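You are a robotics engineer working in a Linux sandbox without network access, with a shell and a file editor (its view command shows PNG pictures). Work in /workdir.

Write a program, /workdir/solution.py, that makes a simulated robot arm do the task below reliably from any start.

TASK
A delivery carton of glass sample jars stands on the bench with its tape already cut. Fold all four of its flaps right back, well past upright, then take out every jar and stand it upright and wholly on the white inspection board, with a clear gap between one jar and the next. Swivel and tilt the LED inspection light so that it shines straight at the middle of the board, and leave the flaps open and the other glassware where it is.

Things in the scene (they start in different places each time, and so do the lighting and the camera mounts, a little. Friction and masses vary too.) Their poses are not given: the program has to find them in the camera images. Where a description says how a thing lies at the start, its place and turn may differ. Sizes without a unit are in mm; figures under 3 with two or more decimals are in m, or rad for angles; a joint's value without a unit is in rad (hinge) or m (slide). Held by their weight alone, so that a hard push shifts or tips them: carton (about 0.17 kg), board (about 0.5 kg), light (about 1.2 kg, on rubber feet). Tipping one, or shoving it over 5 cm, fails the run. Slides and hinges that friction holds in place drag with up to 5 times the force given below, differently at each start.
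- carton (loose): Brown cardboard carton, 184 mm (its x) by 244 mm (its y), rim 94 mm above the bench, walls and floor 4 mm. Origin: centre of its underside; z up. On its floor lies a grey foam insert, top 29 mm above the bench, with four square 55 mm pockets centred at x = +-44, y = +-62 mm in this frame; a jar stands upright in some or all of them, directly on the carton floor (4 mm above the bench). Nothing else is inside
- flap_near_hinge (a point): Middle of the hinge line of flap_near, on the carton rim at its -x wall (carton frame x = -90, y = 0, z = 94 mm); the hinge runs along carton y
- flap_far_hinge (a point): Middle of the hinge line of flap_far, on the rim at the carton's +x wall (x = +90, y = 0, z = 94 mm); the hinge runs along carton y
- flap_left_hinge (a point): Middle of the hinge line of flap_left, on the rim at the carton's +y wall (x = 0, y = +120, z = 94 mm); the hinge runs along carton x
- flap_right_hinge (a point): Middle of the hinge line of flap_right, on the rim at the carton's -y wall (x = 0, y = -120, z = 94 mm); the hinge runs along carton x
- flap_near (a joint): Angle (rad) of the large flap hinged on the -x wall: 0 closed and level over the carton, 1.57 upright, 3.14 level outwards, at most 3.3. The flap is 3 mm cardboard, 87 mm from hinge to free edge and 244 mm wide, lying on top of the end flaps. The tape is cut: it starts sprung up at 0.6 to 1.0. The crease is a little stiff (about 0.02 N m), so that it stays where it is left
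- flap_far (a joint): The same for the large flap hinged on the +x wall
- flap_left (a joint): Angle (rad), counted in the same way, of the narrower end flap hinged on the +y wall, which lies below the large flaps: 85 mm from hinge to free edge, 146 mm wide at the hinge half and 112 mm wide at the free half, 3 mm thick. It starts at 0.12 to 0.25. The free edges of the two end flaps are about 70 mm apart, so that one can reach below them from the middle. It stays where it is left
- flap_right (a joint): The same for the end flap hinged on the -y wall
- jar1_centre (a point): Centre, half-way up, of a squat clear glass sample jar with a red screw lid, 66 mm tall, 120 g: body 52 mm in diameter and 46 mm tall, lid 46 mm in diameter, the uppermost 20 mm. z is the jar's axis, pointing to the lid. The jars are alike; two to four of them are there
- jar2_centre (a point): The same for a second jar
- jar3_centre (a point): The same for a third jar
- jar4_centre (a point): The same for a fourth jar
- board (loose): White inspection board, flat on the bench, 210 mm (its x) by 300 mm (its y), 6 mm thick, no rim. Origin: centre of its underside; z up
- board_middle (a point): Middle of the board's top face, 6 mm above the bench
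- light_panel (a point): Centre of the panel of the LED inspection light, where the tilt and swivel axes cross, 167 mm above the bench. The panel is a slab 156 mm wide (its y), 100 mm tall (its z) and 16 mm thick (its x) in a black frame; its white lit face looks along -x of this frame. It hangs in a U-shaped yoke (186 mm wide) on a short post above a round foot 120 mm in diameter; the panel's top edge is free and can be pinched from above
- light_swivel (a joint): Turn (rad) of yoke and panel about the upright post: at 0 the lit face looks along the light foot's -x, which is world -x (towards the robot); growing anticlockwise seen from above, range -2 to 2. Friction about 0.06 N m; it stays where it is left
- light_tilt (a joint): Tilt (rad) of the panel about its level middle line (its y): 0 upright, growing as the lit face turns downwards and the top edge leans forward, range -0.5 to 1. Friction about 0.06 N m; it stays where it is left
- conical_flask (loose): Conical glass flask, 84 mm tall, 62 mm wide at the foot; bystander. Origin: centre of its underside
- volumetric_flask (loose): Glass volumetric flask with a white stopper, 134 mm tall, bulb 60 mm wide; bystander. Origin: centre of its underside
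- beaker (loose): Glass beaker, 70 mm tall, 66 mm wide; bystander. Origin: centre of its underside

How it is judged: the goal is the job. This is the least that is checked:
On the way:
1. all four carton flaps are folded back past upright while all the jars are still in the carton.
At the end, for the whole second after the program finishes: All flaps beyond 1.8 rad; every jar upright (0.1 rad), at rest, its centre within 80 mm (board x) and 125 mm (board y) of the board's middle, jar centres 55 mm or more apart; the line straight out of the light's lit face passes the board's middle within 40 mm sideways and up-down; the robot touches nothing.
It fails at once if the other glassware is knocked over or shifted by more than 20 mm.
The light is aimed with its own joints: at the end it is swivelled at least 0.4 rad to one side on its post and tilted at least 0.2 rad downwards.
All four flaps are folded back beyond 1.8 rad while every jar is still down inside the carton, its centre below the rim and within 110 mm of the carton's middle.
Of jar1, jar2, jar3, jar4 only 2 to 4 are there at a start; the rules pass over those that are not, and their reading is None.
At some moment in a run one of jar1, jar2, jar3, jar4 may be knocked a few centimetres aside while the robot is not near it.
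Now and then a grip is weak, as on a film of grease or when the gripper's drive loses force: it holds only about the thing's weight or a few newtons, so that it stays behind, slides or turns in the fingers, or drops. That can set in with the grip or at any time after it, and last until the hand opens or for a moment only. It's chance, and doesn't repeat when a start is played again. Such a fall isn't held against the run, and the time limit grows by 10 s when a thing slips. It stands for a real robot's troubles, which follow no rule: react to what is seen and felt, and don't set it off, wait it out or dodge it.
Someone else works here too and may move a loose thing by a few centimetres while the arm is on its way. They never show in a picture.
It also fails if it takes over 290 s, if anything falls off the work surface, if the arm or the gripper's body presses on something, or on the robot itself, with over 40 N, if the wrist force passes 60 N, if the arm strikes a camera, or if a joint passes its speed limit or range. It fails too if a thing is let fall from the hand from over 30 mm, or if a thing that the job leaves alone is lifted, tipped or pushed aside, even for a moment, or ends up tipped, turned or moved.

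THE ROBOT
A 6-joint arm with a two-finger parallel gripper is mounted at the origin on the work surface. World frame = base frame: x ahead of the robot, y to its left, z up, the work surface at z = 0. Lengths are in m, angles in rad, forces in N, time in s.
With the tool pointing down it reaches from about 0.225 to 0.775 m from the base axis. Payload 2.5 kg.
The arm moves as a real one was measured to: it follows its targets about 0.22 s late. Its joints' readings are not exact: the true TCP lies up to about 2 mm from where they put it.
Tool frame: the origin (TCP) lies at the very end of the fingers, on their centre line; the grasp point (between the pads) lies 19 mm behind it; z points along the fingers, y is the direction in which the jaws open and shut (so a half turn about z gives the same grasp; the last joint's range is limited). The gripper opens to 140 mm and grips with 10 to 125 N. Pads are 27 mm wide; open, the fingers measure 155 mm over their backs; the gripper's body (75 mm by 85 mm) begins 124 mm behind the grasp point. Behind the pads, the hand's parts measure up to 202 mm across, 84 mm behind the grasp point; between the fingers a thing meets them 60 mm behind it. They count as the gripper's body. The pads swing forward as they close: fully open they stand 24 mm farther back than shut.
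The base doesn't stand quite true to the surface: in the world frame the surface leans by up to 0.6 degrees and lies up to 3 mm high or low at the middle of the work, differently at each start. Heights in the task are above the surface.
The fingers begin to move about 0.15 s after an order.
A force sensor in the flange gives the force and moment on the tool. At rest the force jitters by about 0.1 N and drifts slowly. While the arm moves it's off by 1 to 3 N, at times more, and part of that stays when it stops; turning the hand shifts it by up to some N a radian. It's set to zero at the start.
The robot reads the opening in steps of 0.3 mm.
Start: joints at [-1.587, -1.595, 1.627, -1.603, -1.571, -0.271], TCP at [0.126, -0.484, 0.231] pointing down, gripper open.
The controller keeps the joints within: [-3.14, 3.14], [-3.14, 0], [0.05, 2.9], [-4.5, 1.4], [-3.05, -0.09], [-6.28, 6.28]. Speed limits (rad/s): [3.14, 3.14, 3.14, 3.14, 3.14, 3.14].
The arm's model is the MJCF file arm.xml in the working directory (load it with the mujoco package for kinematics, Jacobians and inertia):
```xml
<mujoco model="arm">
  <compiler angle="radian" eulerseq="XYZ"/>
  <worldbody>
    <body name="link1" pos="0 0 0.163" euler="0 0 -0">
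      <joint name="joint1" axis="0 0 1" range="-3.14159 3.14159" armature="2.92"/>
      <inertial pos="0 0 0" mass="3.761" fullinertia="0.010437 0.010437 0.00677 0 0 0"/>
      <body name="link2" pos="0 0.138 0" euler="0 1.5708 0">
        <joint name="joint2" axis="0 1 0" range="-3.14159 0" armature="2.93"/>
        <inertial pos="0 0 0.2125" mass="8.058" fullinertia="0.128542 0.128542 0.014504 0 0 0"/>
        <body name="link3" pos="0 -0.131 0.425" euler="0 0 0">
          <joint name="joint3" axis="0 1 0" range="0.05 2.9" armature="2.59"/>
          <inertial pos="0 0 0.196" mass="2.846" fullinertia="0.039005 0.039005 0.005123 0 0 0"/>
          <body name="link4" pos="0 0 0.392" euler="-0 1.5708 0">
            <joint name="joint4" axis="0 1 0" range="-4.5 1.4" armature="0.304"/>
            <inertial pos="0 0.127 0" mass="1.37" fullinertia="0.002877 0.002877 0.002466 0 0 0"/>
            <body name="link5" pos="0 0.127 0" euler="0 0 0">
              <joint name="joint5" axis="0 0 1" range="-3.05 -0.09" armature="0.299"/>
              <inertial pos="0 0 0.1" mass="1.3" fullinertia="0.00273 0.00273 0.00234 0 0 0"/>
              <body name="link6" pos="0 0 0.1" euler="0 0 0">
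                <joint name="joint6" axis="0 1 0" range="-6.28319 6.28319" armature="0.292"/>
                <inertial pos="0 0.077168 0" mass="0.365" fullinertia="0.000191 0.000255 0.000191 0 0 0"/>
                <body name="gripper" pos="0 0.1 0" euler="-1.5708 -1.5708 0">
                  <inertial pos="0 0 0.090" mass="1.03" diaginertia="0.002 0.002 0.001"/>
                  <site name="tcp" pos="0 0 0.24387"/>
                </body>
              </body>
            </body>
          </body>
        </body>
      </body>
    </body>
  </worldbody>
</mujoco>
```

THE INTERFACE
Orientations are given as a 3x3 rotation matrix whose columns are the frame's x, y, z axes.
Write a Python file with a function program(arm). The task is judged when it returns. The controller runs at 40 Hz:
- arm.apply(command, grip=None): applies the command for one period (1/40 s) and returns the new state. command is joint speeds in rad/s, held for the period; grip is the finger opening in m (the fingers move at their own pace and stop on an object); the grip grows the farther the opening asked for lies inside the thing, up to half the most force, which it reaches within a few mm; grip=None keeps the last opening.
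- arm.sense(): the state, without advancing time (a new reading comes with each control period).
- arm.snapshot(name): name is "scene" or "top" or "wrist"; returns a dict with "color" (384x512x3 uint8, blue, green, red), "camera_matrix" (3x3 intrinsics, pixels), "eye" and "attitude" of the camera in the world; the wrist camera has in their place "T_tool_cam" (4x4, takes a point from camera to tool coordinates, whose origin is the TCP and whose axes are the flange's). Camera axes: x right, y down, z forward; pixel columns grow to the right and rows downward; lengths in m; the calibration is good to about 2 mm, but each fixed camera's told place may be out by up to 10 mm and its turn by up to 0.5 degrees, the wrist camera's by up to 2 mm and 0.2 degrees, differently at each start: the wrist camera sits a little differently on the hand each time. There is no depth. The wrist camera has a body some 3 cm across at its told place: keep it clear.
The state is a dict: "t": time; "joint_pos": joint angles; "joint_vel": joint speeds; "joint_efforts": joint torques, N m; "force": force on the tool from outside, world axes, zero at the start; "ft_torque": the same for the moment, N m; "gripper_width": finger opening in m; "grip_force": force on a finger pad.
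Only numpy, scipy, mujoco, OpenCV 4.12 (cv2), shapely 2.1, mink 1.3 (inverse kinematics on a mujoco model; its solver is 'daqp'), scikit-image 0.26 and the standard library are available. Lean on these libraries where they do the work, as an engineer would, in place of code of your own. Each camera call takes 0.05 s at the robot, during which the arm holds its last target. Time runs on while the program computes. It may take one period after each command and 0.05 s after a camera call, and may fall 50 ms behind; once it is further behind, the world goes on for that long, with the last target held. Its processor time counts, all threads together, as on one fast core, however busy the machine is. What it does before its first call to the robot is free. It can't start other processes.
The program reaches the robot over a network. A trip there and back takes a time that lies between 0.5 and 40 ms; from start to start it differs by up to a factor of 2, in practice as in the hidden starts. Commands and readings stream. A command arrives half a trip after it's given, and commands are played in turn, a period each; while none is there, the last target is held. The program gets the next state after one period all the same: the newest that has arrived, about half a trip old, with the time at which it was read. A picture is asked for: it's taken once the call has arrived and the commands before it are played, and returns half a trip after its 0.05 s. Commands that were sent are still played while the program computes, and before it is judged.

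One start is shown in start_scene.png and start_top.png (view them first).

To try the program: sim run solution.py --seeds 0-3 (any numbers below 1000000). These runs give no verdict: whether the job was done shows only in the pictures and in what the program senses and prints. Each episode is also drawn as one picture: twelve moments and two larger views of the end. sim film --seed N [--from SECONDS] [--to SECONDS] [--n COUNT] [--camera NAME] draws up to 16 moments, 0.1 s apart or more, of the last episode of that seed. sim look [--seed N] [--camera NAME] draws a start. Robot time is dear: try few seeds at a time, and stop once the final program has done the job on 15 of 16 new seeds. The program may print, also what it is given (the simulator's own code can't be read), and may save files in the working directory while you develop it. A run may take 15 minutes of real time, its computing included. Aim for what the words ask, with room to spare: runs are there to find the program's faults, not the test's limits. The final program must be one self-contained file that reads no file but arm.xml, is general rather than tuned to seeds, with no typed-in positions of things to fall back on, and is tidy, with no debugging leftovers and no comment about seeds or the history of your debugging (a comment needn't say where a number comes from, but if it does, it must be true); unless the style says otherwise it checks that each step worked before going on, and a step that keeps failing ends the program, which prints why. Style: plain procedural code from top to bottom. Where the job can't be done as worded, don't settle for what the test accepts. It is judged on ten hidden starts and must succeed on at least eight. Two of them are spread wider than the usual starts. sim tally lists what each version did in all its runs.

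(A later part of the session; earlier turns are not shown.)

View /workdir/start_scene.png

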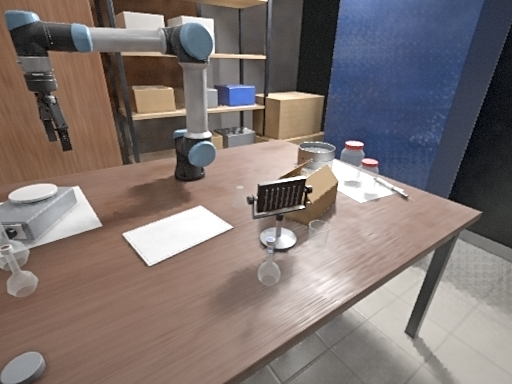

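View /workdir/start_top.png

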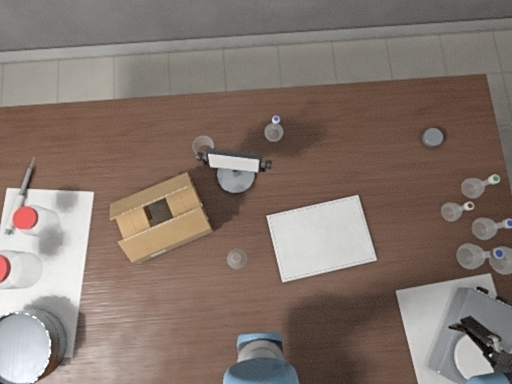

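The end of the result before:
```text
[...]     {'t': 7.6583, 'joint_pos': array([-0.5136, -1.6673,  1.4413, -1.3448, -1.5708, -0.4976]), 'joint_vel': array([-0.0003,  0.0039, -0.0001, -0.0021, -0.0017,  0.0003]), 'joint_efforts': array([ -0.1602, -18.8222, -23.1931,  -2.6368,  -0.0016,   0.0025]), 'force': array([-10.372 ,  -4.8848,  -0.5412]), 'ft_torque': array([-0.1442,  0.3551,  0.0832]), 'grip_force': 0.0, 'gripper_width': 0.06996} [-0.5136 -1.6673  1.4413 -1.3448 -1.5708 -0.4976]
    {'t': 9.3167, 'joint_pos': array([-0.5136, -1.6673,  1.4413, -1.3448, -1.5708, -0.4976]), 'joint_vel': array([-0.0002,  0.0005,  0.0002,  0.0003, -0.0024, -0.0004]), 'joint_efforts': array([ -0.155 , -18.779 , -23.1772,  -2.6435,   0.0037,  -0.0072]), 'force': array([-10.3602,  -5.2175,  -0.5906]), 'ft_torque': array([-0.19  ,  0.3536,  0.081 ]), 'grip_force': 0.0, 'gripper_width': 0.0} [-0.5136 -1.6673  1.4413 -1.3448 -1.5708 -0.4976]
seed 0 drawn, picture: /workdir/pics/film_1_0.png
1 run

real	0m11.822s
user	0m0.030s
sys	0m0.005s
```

```bash
cd /workdir; python -c "
import pickle,cv2,numpy as np
S=pickle.load(open('data/s1.pkl','rb'))
ims=[s['color'] for s in S['snaps']]
ims=ims[3:5]+[ims[0]]+ims[5:]
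cv2.imwrite('m.png',np.vstack([np.hstack(ims[r*3:r*3+3]) for r in range(4)]))
np.set_printoptions(precision=3,suppress=True,linewidth=200)
for st,q in S['log'][::8]: print(round(st['t'],2),st['force'],st['ft_torque'],st['gripper_width'],q-st['joint_pos'])
"
```

View /workdir/m.png

View /workdir/pics/film_1_0.png

```text
0.17 [0.039 0.116 0.089] [ 0.003 -0.007  0.016] 0.13992 [-0.    -0.    -0.002  0.002  0.    -0.   ]
0.38 [-0.862  1.003 -0.807] [-0.019  0.008  0.013] 0.13992 [-0.     0.002 -0.093  0.09   0.    -0.   ]
0.57 [-1.281  1.493 -2.418] [ 0.013  0.004 -0.006] 0.13992 [-0.     0.014 -0.139  0.124  0.    -0.   ]
0.78 [-1.886  0.235  1.191] [-0.031  0.073 -0.002] 0.13992 [ 0.012 -0.002 -0.036  0.039  0.     0.012]
0.97 [-1.814 -0.586 -0.283] [-0.063  0.121  0.   ] 0.13992 [ 0.056 -0.03   0.022  0.008  0.     0.056]
1.18 [-0.739 -1.192 -0.204] [-0.054  0.089 -0.005] 0.13992 [ 0.102 -0.04   0.036  0.004  0.     0.102]
1.38 [-0.905  0.948 -1.733] [-0.055  0.07  -0.017] 0.13992 [ 0.134 -0.029  0.026  0.003  0.     0.133]
1.57 [-0.873  0.471 -0.034] [ 0.022 -0.014 -0.001] 0.13992 [ 0.138 -0.008  0.007  0.001 -0.     0.138]
1.77 [-0.409  1.394 -0.471] [ 0.042 -0.037 -0.028] 0.13992 [ 0.109  0.007 -0.006 -0.001 -0.     0.109]
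1.98 [ 0.501  0.149 -0.167] [ 0.101 -0.102  0.003] 0.13992 [ 0.046  0.006 -0.005 -0.001 -0.     0.047]
2.17 [-0.56   0.524 -0.567] [ 0.053 -0.037  0.01 ] 0.13992 [ 0.009  0.001 -0.001 -0.    -0.     0.009]
2.38 [-0.959 -0.202 -0.755] [ 0.001  0.044 -0.006] 0.13992 [ 0.001  0.    -0.    -0.    -0.     0.002]
2.68 [-0.497 -0.239 -0.701] [ 0.01   0.011 -0.002] 0.13992 [ 0.001 -0.     0.     0.    -0.    -0.002]
2.88 [-0.417 -0.85  -0.237] [-0.044  0.043  0.018] 0.13992 [ 0.021 -0.006  0.005  0.001  0.    -0.041]
3.08 [-0.814  0.53   0.122] [-0.046  0.074  0.003] 0.13992 [ 0.047 -0.011  0.009  0.001  0.    -0.088]
3.28 [-2.206 -0.468 -0.606] [-0.009  0.103  0.001] 0.13992 [ 0.069 -0.011  0.009  0.001  0.    -0.122]
3.48 [-4.205  0.817 -0.64 ] [-0.011  0.161  0.022] 0.13992 [ 0.084 -0.006  0.005  0.001  0.    -0.139]
3.68 [-5.74  -1.021 -0.028] [-0.014  0.198  0.037] 0.13992 [ 0.089  0.002 -0.002 -0.     0.    -0.141]
3.88 [-6.333 -2.156 -0.405] [-0.061  0.219  0.025] 0.13992 [ 0.083  0.009 -0.007 -0.001 -0.    -0.129]
4.08 [-8.279 -4.084 -0.106] [-0.051  0.29   0.05 ] 0.13992 [ 0.066  0.011 -0.01  -0.001 -0.    -0.102]
4.28 [-9.688 -3.812 -0.521] [-0.075  0.325  0.073] 0.13992 [ 0.039  0.008 -0.007 -0.001 -0.    -0.06 ]
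4.48 [-10.222  -3.873  -0.02 ] [-0.08   0.329  0.083] 0.13992 [ 0.01   0.002 -0.002 -0.    -0.    -0.016]
4.68 [-10.916  -5.298   0.066] [-0.139  0.356  0.072] 0.13992 [ 0.002  0.    -0.    -0.    -0.    -0.003]
4.88 [-10.538  -5.068  -0.367] [-0.144  0.345  0.081] 0.13992 [ 0.  0. -0. -0. -0. -0.]
5.08 [-10.494  -5.084  -0.383] [-0.173  0.35   0.084] 0.13992 [ 0.  0. -0.  0. -0. -0.]
5.28 [-10.453  -5.138  -0.521] [-0.179  0.369  0.092] 0.13992 [ 0. -0. -0. -0. -0. -0.]
5.48 [-10.509  -5.052  -0.448] [-0.175  0.369  0.078] 0.13992 [ 0. -0. -0. -0. -0. -0.]
5.68 [-10.419  -5.187  -0.26 ] [-0.182  0.352  0.075] 0.13992 [ 0. -0. -0. -0. -0. -0.]
6.03 [-10.466  -5.161  -0.439] [-0.184  0.371  0.089] 0.13992 [ 0. -0. -0.  0. -0. -0.]
6.23 [-10.475  -5.261  -0.657] [-0.191  0.356  0.075] 0.12401999999999999 [-0.  0. -0.  0. -0. -0.]
6.43 [-10.474  -5.255  -0.556] [-0.183  0.344  0.084] 0.073935 [ 0. -0. -0.  0. -0. -0.]
6.63 [-10.535  -5.011  -0.365] [-0.174  0.339  0.086] 0.06996 [ 0. -0. -0. -0. -0. -0.]
6.83 [-10.81   -4.968  -0.323] [-0.179  0.357  0.078] 0.06996 [ 0. -0. -0.  0. -0. -0.]
7.03 [-10.36   -5.437  -0.484] [-0.176  0.363  0.098] 0.06996 [ 0.  0. -0.  0. -0. -0.]
7.23 [-10.397  -5.09   -0.428] [-0.182  0.365  0.09 ] 0.06996 [ 0. -0. -0. -0. -0. -0.]
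7.43 [-10.395  -5.16   -0.406] [-0.165  0.364  0.086] 0.06996 [-0. -0. -0. -0. -0. -0.]
7.78 [-10.33   -5.059  -0.843] [-0.186  0.357  0.089] 0.06996 [-0. -0. -0.  0. -0. -0.]
7.98 [-10.199  -5.175  -0.733] [-0.158  0.342  0.078] 0.028884999999999997 [ 0. -0. -0. -0. -0. -0.]
8.18 [-10.263  -5.267  -0.454] [-0.167  0.353  0.078] 0.0 [ 0. -0. -0.  0. -0. -0.]
8.38 [-10.438  -4.898  -0.484] [-0.141  0.354  0.099] 0.0 [ 0. -0. -0. -0. -0. -0.]
8.58 [-10.32   -4.855  -0.446] [-0.167  0.359  0.075] 0.0 [ 0. -0. -0. -0. -0. -0.]
8.78 [-10.269  -4.987  -0.536] [-0.193  0.371  0.078] 0.0 [ 0. -0.  0. -0. -0. -0.]
8.98 [-10.502  -5.242  -0.315] [-0.164  0.34   0.083] 0.0 [ 0. -0. -0.  0.  0. -0.]
```

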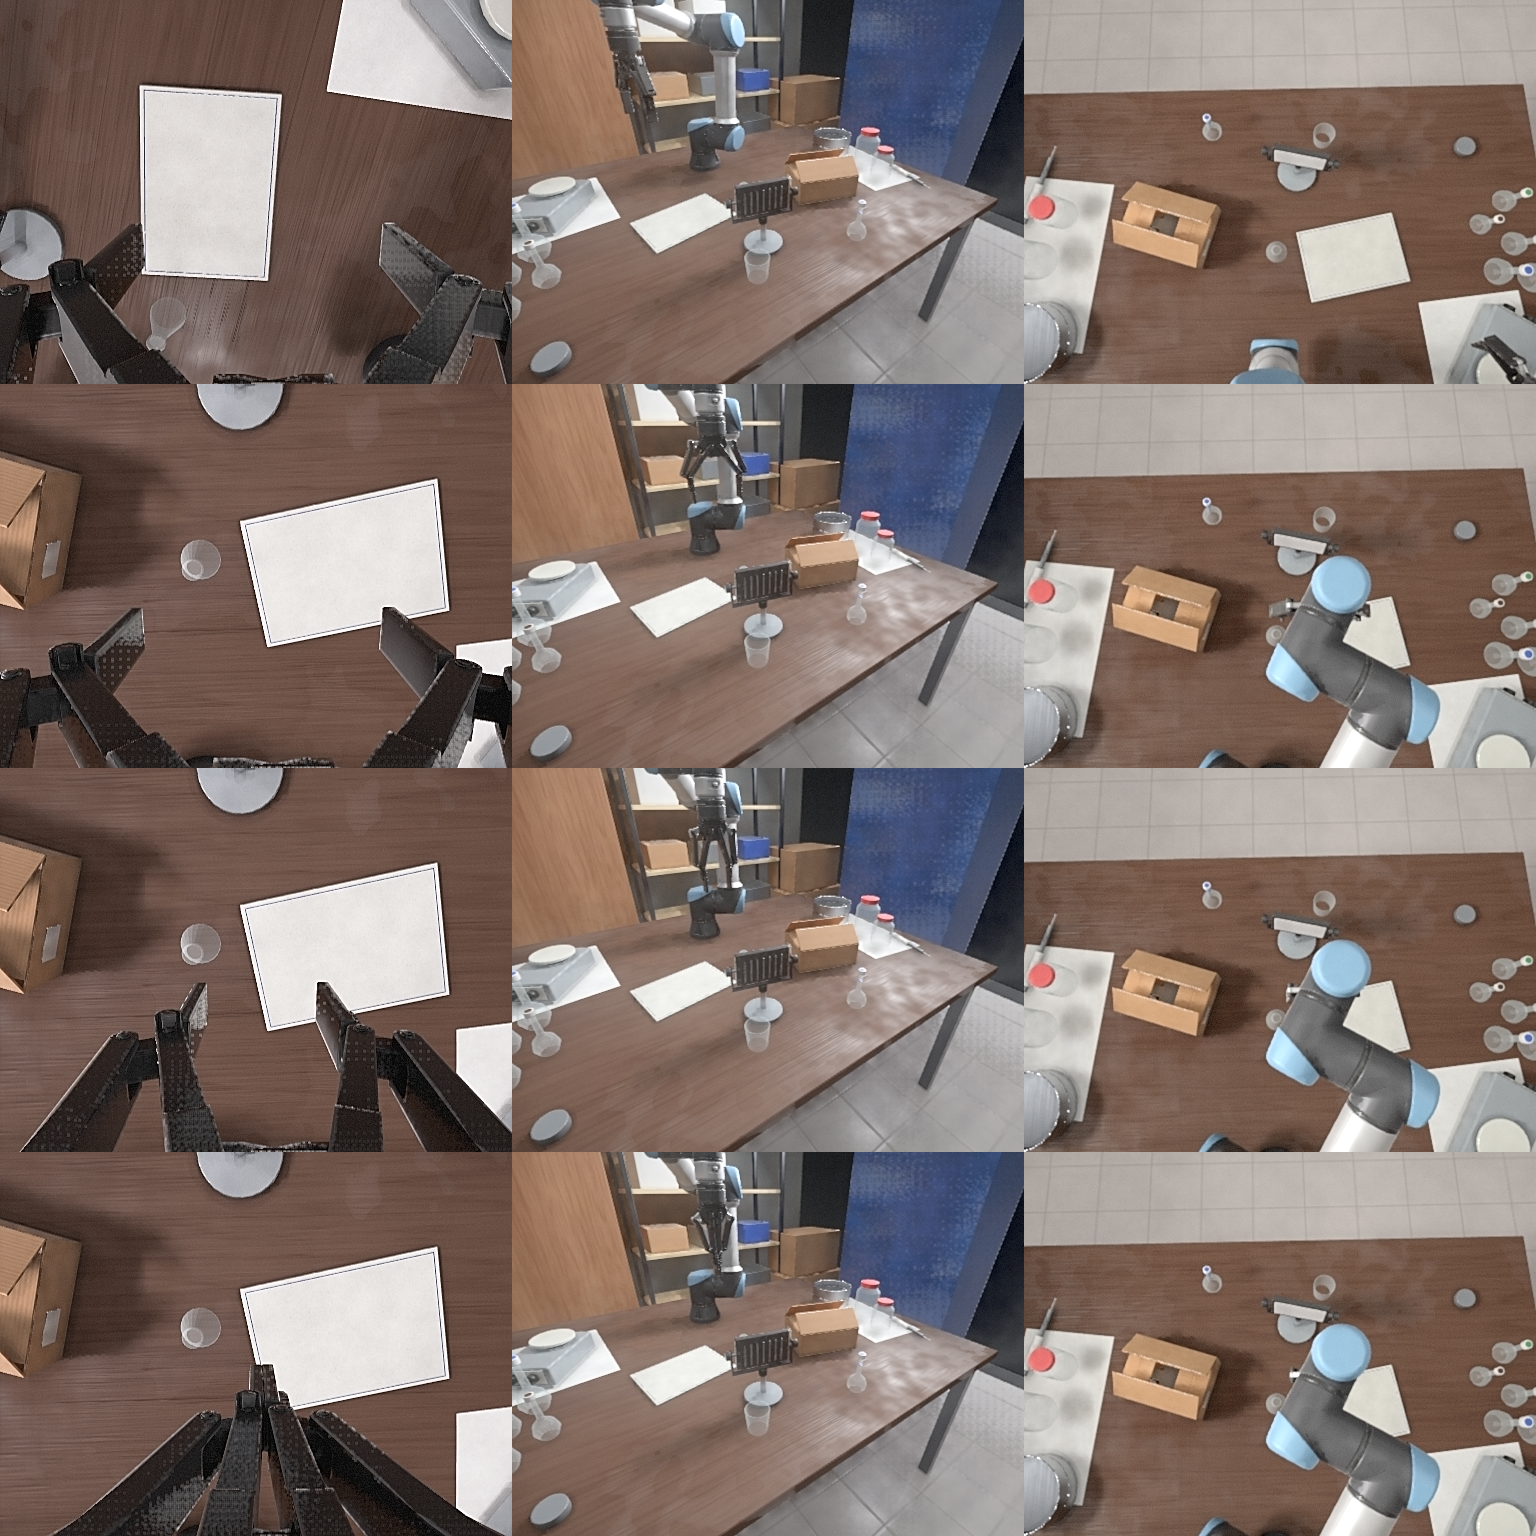

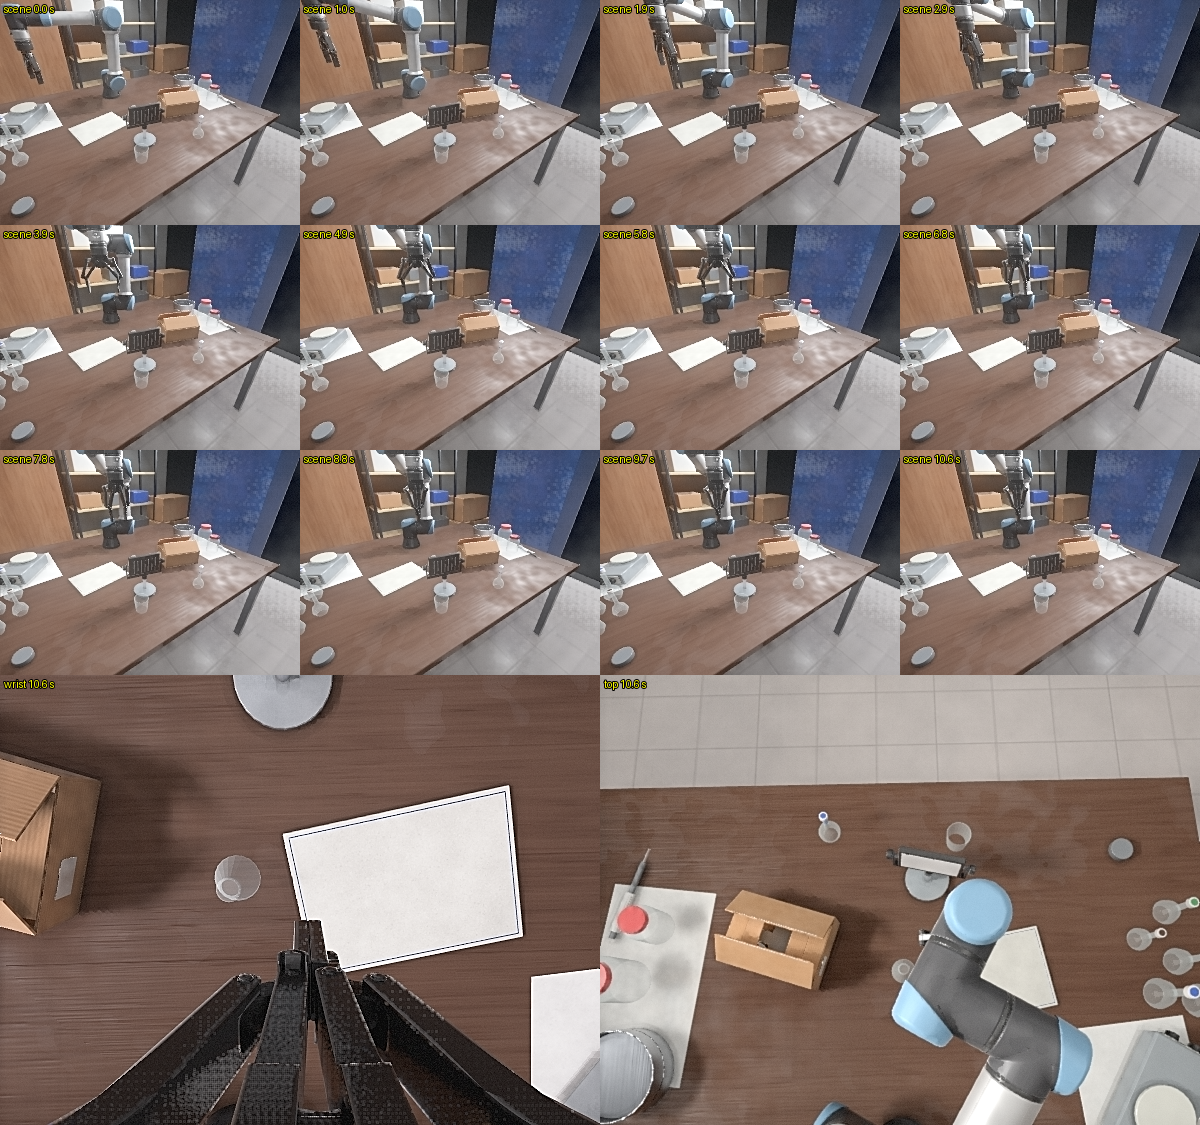

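```bash
cd /workdir; python -c "
import cv2,numpy as np
ims=[cv2.imread(f'pics/look_{i}.png') for i in list(range(1,7))+list(range(9,33))]
c=[cv2.resize(i[105:225,180:330],None,fx=2.5,fy=2.5,interpolation=cv2.INTER_CUBIC) for i in ims[:20]]
cv2.imwrite('m.png',np.vstack([np.hstack(c[r*4:r*4+4]) for r in range(5)]))
for im in ims[:30:2]:
  h=cv2.cvtColor(cv2.GaussianBlur(im,(0,0),1),cv2.COLOR_BGR2HSV)[150:300,110:430].reshape(-1,3)
  m=h[:,1]>50
  print(np.bincount(h[m,0],minlength=25)[:25], np.median(h,axis=0))
"
```

View /workdir/m.png

```text
[    0     0     0     0     0     0     0     0     2   699 26747  5065
   622  1068  4160   101     0     0     0     0     0     0     0     0
     0] [ 10.  96. 120.]
[    0     0     0     0     0     1     7    14  2543 25606  4527   299
   258   344   879  3536    10     3     0     0     0     0     0     0
     0] [  9.  85. 123.]
[    0     0     0     0     0     0     0     1   171 16442 17647   426
   314   372   761  2983     5     0     0     0     0     0     0     0
     0] [ 10.  81. 130.]
[    0     0     0     0     0     0     0     0     0   269 14305 16804
   690   314   345   685  3481  1538     0     0     0     0     0     0
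     0] [ 11.  74. 127.]
[    0     0     0     0     0     0     2    12  1156 28354  1972   588
   365   585  2806  2369     0     0     0     0     0     0     0     0
     0] [  9.  99. 133.]
[    0     0     0     0     0     0     0    13  7289 23016  1969   516
   470   474  1902  2969     0     0     0     0     0     0     0     0
     0] [  9.  72. 131.]
[    0     0     0     0     4     1     6    12    76  4275 22155  4869
   555   587  3833  1140    25     1     0     0     0     0     0     0
     0] [ 10.  70. 118.]
[    0     0     0     0     0     1     3     5    37  4248 22527  5126
   533   772  3136  1951     0     0     0     0     0     0     0     0
     0] [ 10.  78. 112.]
[    0     0     0     0     0     0     3     2    89  8148 23704   909
   304   299   382  1698  3388   461     5     0     0     0     0     0
     0] [ 10.  97. 127.]
[    0     0     0     0     0     0     3    20  1880 25602  6464   604
   507  1052  3690   262     0     0     0     0     0     0     0     0
     0] [  9.  83. 117.]
[    0     0     0     0     0     1     4    14  1050 15410 13367  1598
   513   481  1113  4303   215     0     0     0     0     0     0     0
     0] [ 10.  75. 110.]
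[    0     0     1     6     7     9     5    40  4031 24483  3620   587
   449   585  2749  2004     0     0     0     0     0     0     0     0
     0] [  9.  83. 114.]
[    0     0     0     0     2    11    18   205 20308 12176   663   507
   593  3091  2068     0     0     0     0     0     0     0     0     0
     0] [  9.  98. 107.]
[    0     0     0     0     0     0     0     1   386 17025 13617  1240
   545   800  2521  2106     0     0     0     0     0     0     0     0
     0] [ 10.  69. 117.]
[    0     0     0     0     0     0     0     0     0  2259 26575  3075
   540   379   268   314  1329  3788    20     0     0     0     0     0
     0] [ 10.  79. 137.]
```

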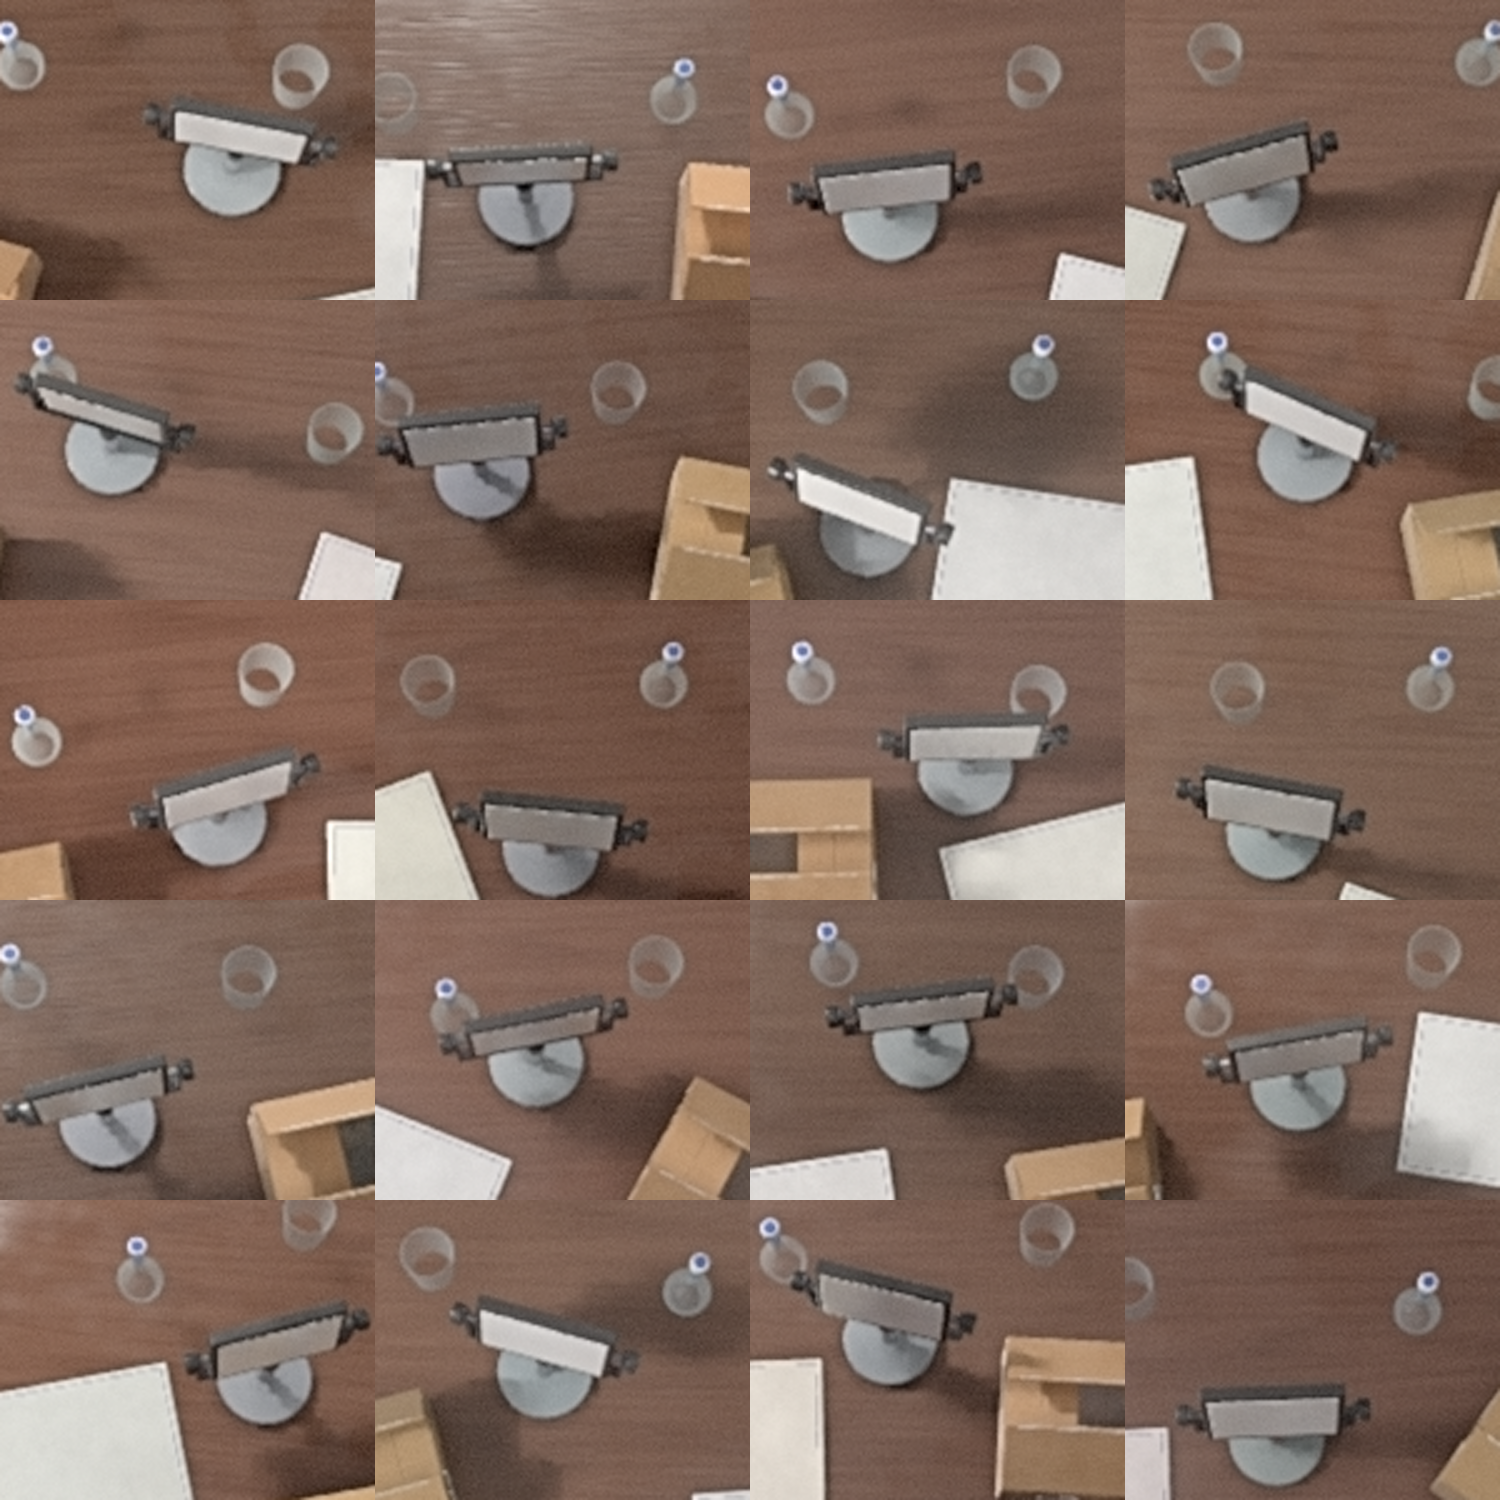

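```bash
cd /workdir; cat > dev/coarse.py <<'EOF'
CELL=0.004
AREA=(0.10,0.90,-0.62,0.62)
def view_of(s):
    if 'T_tool_cam' in s: T=s['tcp']@s['T_tool_cam']; R,eye=T[:3,:3],T[:3,3]
    else: R,eye=s['attitude'],s['eye']
    return dict(image=s['color'],K=s['camera_matrix'],R=R,eye=eye)
def project(v,P):
    c=(P-v['eye'])@v['R']@v['K'].T
    return c[...,:2]/c[...,2:]
def plan_view(v,z):
    x,y=np.meshgrid(np.arange(AREA[0],AREA[1],CELL),np.arange(AREA[2],AREA[3],CELL),indexing='ij')
    px=project(v,np.dstack([x,y,np.full_like(x,z)])).astype(np.float32)
    return cv2.remap(cv2.GaussianBlur(v['image'],(0,0),0.8),px,None,cv2.INTER_LINEAR)
def best_match(mask,inside,outside,yaws):
    g=np.arange(-50,51)*CELL; x,y=np.meshgrid(g,g,indexing='ij'); best=(-9,)
    for a in yaws:
        u,w=x*np.cos(a)+y*np.sin(a),y*np.cos(a)-x*np.sin(a)
        i=inside(u,w);o=outside(u,w)&~i
        sc=cv2.filter2D(mask.astype(np.float32),-1,(i/i.sum()-o/o.sum()).astype(np.float32),borderType=cv2.BORDER_CONSTANT)
        r,c=np.unravel_index(sc.argmax(),sc.shape)
        best=max(best,(sc[r,c],AREA[0]+r*CELL,AREA[2]+c*CELL,a))
    return np.array(best)
def box(a,b): return lambda u,w:(abs(u)<a)&(abs(w)<b)
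def coarse(v):
    im=plan_view(v,0.006); hsv=cv2.cvtColor(im,cv2.COLOR_BGR2HSV)
    white=(hsv[...,1]<45)&(hsv[...,2]>1.35*np.median(hsv[...,2]))
    b=best_match(white,box(.105,.15),box(.125,.17),np.arange(-1.55,1.6,0.07))
    im=plan_view(v,0.11); hsv=cv2.cvtColor(im,cv2.COLOR_BGR2HSV_FULL)
    col=hsv[...,1]>55
    h0=np.median(hsv[...,0][col])
    card=col&(hsv[...,0]>h0+4)&(hsv[...,0]<h0+16)&(hsv[...,1]>80)
    c=best_match(card,box(.095,.125),box(.125,.155),np.arange(-1.55,1.6,0.07))
    im=plan_view(v,0.012).astype(float); hsv=cv2.cvtColor(im.astype(np.uint8),cv2.COLOR_BGR2HSV)
    grey=(im[...,2]-im[...,0]<0.08*im[...,2])
    l=best_match(grey,lambda u,w:(np.hypot(u,w)<.06)&(u<0.01),lambda u,w:(np.hypot(u,w)<.08)&(u<0),[0])
    return b,c,l
EOF
cat > dev/t.py <<'EOF'
exec(open('dev/base.py').read());exec(open('dev/coarse.py').read())
np.set_printoptions(precision=3,suppress=True,linewidth=200)
S=pickle.load(open('data/s1.pkl','rb'));v=view_of(S['snaps'][0])
out=[]
for i in list(range(1,7))+list(range(9,33)):
    v['image']=cv2.imread(f'pics/look_{i}.png');t=time.time();b,c,l=coarse(v);print(b,c,l,round(time.time()-t,2))
    im=v['image'].copy()
    for p,(a,bb),z in[(b,(.105,.15),.006),(c,(.092,.122),.1),(l,(.06,.06),.012)]:
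        P=np.array([[a,bb,0],[a,-bb,0],[-a,-bb,0],[-a,bb,0]])@rz(p[3]).T+[p[1],p[2],z]
        cv2.polylines(im,[project(v,P).round().astype(np.int32)],True,(0,255,0))
    out.append(im[100:320,70:450])
cv2.imwrite('m.png',np.vstack([np.hstack(out[r*5:r*5+5]) for r in range(6)]))
EOF
python dev/t.py
```

View /workdir/m.png

```text
[ 0.928  0.42  -0.24   0.2  ] [ 0.707  0.52   0.304 -0.29 ] [ 0.981  0.684 -0.084  0.   ] 0.31
[ 0.956  0.608  0.3   -0.08 ] [ 0.798  0.56  -0.284 -0.08 ] [0.978 0.648 0.02  0.   ] 0.32
[ 0.962  0.432 -0.288 -0.29 ] [ 0.826  0.444  0.312 -0.22 ] [0.958 0.628 0.032 0.   ] 0.29
[ 0.849  0.568  0.304 -0.29 ] [ 0.768  0.512 -0.34  -0.36 ] [0.877 0.656 0.048 0.   ] 0.3
[ 0.945  0.452 -0.292 -0.36 ] [ 0.756  0.54   0.324 -0.15 ] [0.959 0.716 0.068 0.   ] 0.3
[ 0.724  0.512  0.348 -0.29 ] [ 0.886  0.552 -0.264 -0.22 ] [0.969 0.684 0.076 0.   ] 0.29
[ 0.926  0.54  -0.172 -0.15 ] [0.803 0.46  0.26  0.2  ] [0.905 0.612 0.06  0.   ] 0.29
[0.966 0.584 0.26  0.13 ] [ 0.78   0.54  -0.272  0.13 ] [ 0.969  0.704 -0.02   0.   ] 0.29
[ 0.955  0.504 -0.344 -0.01 ] [0.842 0.468 0.228 0.13 ] [ 0.944  0.62  -0.064  0.   ] 0.29
[0.963 0.544 0.244 0.34 ] [ 0.852  0.408 -0.3    0.13 ] [ 0.862  0.584 -0.012  0.   ] 0.28
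[ 0.941  0.512 -0.188  0.2  ] [ 0.845  0.56   0.172 -0.01 ] [ 0.969  0.684 -0.064  0.   ] 0.28
[ 0.954  0.392 -0.16  -0.36 ] [ 0.728  0.42   0.308 -0.01 ] [0.936 0.604 0.02  0.   ] 0.29
[ 0.953  0.396  0.212 -0.29 ] [ 0.721  0.548 -0.236  0.2  ] [0.952 0.62  0.072 0.   ] 0.29
[ 0.964  0.536  0.216 -0.43 ] [ 0.84   0.504 -0.236 -0.5  ] [0.945 0.696 0.004 0.   ] 0.29
[0.956 0.464 0.176 0.13 ] [ 0.788  0.48  -0.244  0.13 ] [ 0.967  0.72  -0.008  0.   ] 0.29
[ 0.944  0.628 -0.292 -0.22 ] [0.786 0.528 0.28  0.06 ] [ 0.952  0.668 -0.008  0.   ] 0.3
[0.95  0.572 0.132 0.13 ] [ 0.824  0.428 -0.236  0.13 ] [ 0.931  0.672 -0.124  0.   ] 0.29
[ 0.964  0.424 -0.332  0.06 ] [0.714 0.52  0.228 0.27 ] [ 0.936  0.68  -0.004  0.   ] 0.3
[ 0.965  0.6    0.268 -0.01 ] [ 0.838  0.592 -0.224 -0.08 ] [0.936 0.724 0.032 0.   ] 0.29
[0.905 0.508 0.304 0.06 ] [ 0.793  0.52  -0.316 -0.64 ] [0.979 0.6   0.02  0.   ] 0.29
[0.926 0.456 0.248 0.34 ] [ 0.832  0.512 -0.288 -0.22 ] [ 0.95   0.656 -0.048  0.   ] 0.3
[ 0.947  0.464 -0.256 -0.15 ] [ 0.754  0.496  0.272 -0.36 ] [ 0.958  0.62  -0.012  0.   ] 0.3
[0.901 0.456 0.172 0.2  ] [ 0.775  0.472 -0.208  0.06 ] [ 0.968  0.696 -0.02   0.   ] 0.3
[ 0.942  0.548 -0.26  -0.29 ] [ 0.83   0.512  0.296 -0.22 ] [0.964 0.696 0.096 0.   ] 0.3
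[ 0.922  0.488  0.296 -0.36 ] [ 0.814  0.532 -0.312  0.13 ] [0.955 0.716 0.056 0.   ] 0.33
[ 0.929  0.444 -0.308  0.2  ] [0.806 0.608 0.132 0.06 ] [ 0.969  0.712 -0.124  0.   ] 0.3
[ 0.94   0.532 -0.316 -0.29 ] [0.789 0.512 0.148 0.27 ] [ 0.963  0.716 -0.112  0.   ] 0.29
[ 0.92   0.456  0.32  -0.29 ] [ 0.768  0.556 -0.132  0.06 ] [0.96 0.74 0.06 0.  ] 0.29
[ 0.949  0.508 -0.244  0.27 ] [ 0.811  0.524  0.18  -0.5  ] [ 0.962  0.684 -0.112  0.   ] 0.28
[ 0.901  0.352 -0.308 -0.22 ] [ 0.831  0.484  0.224 -0.5  ] [0.959 0.66  0.012 0.   ] 0.28
```

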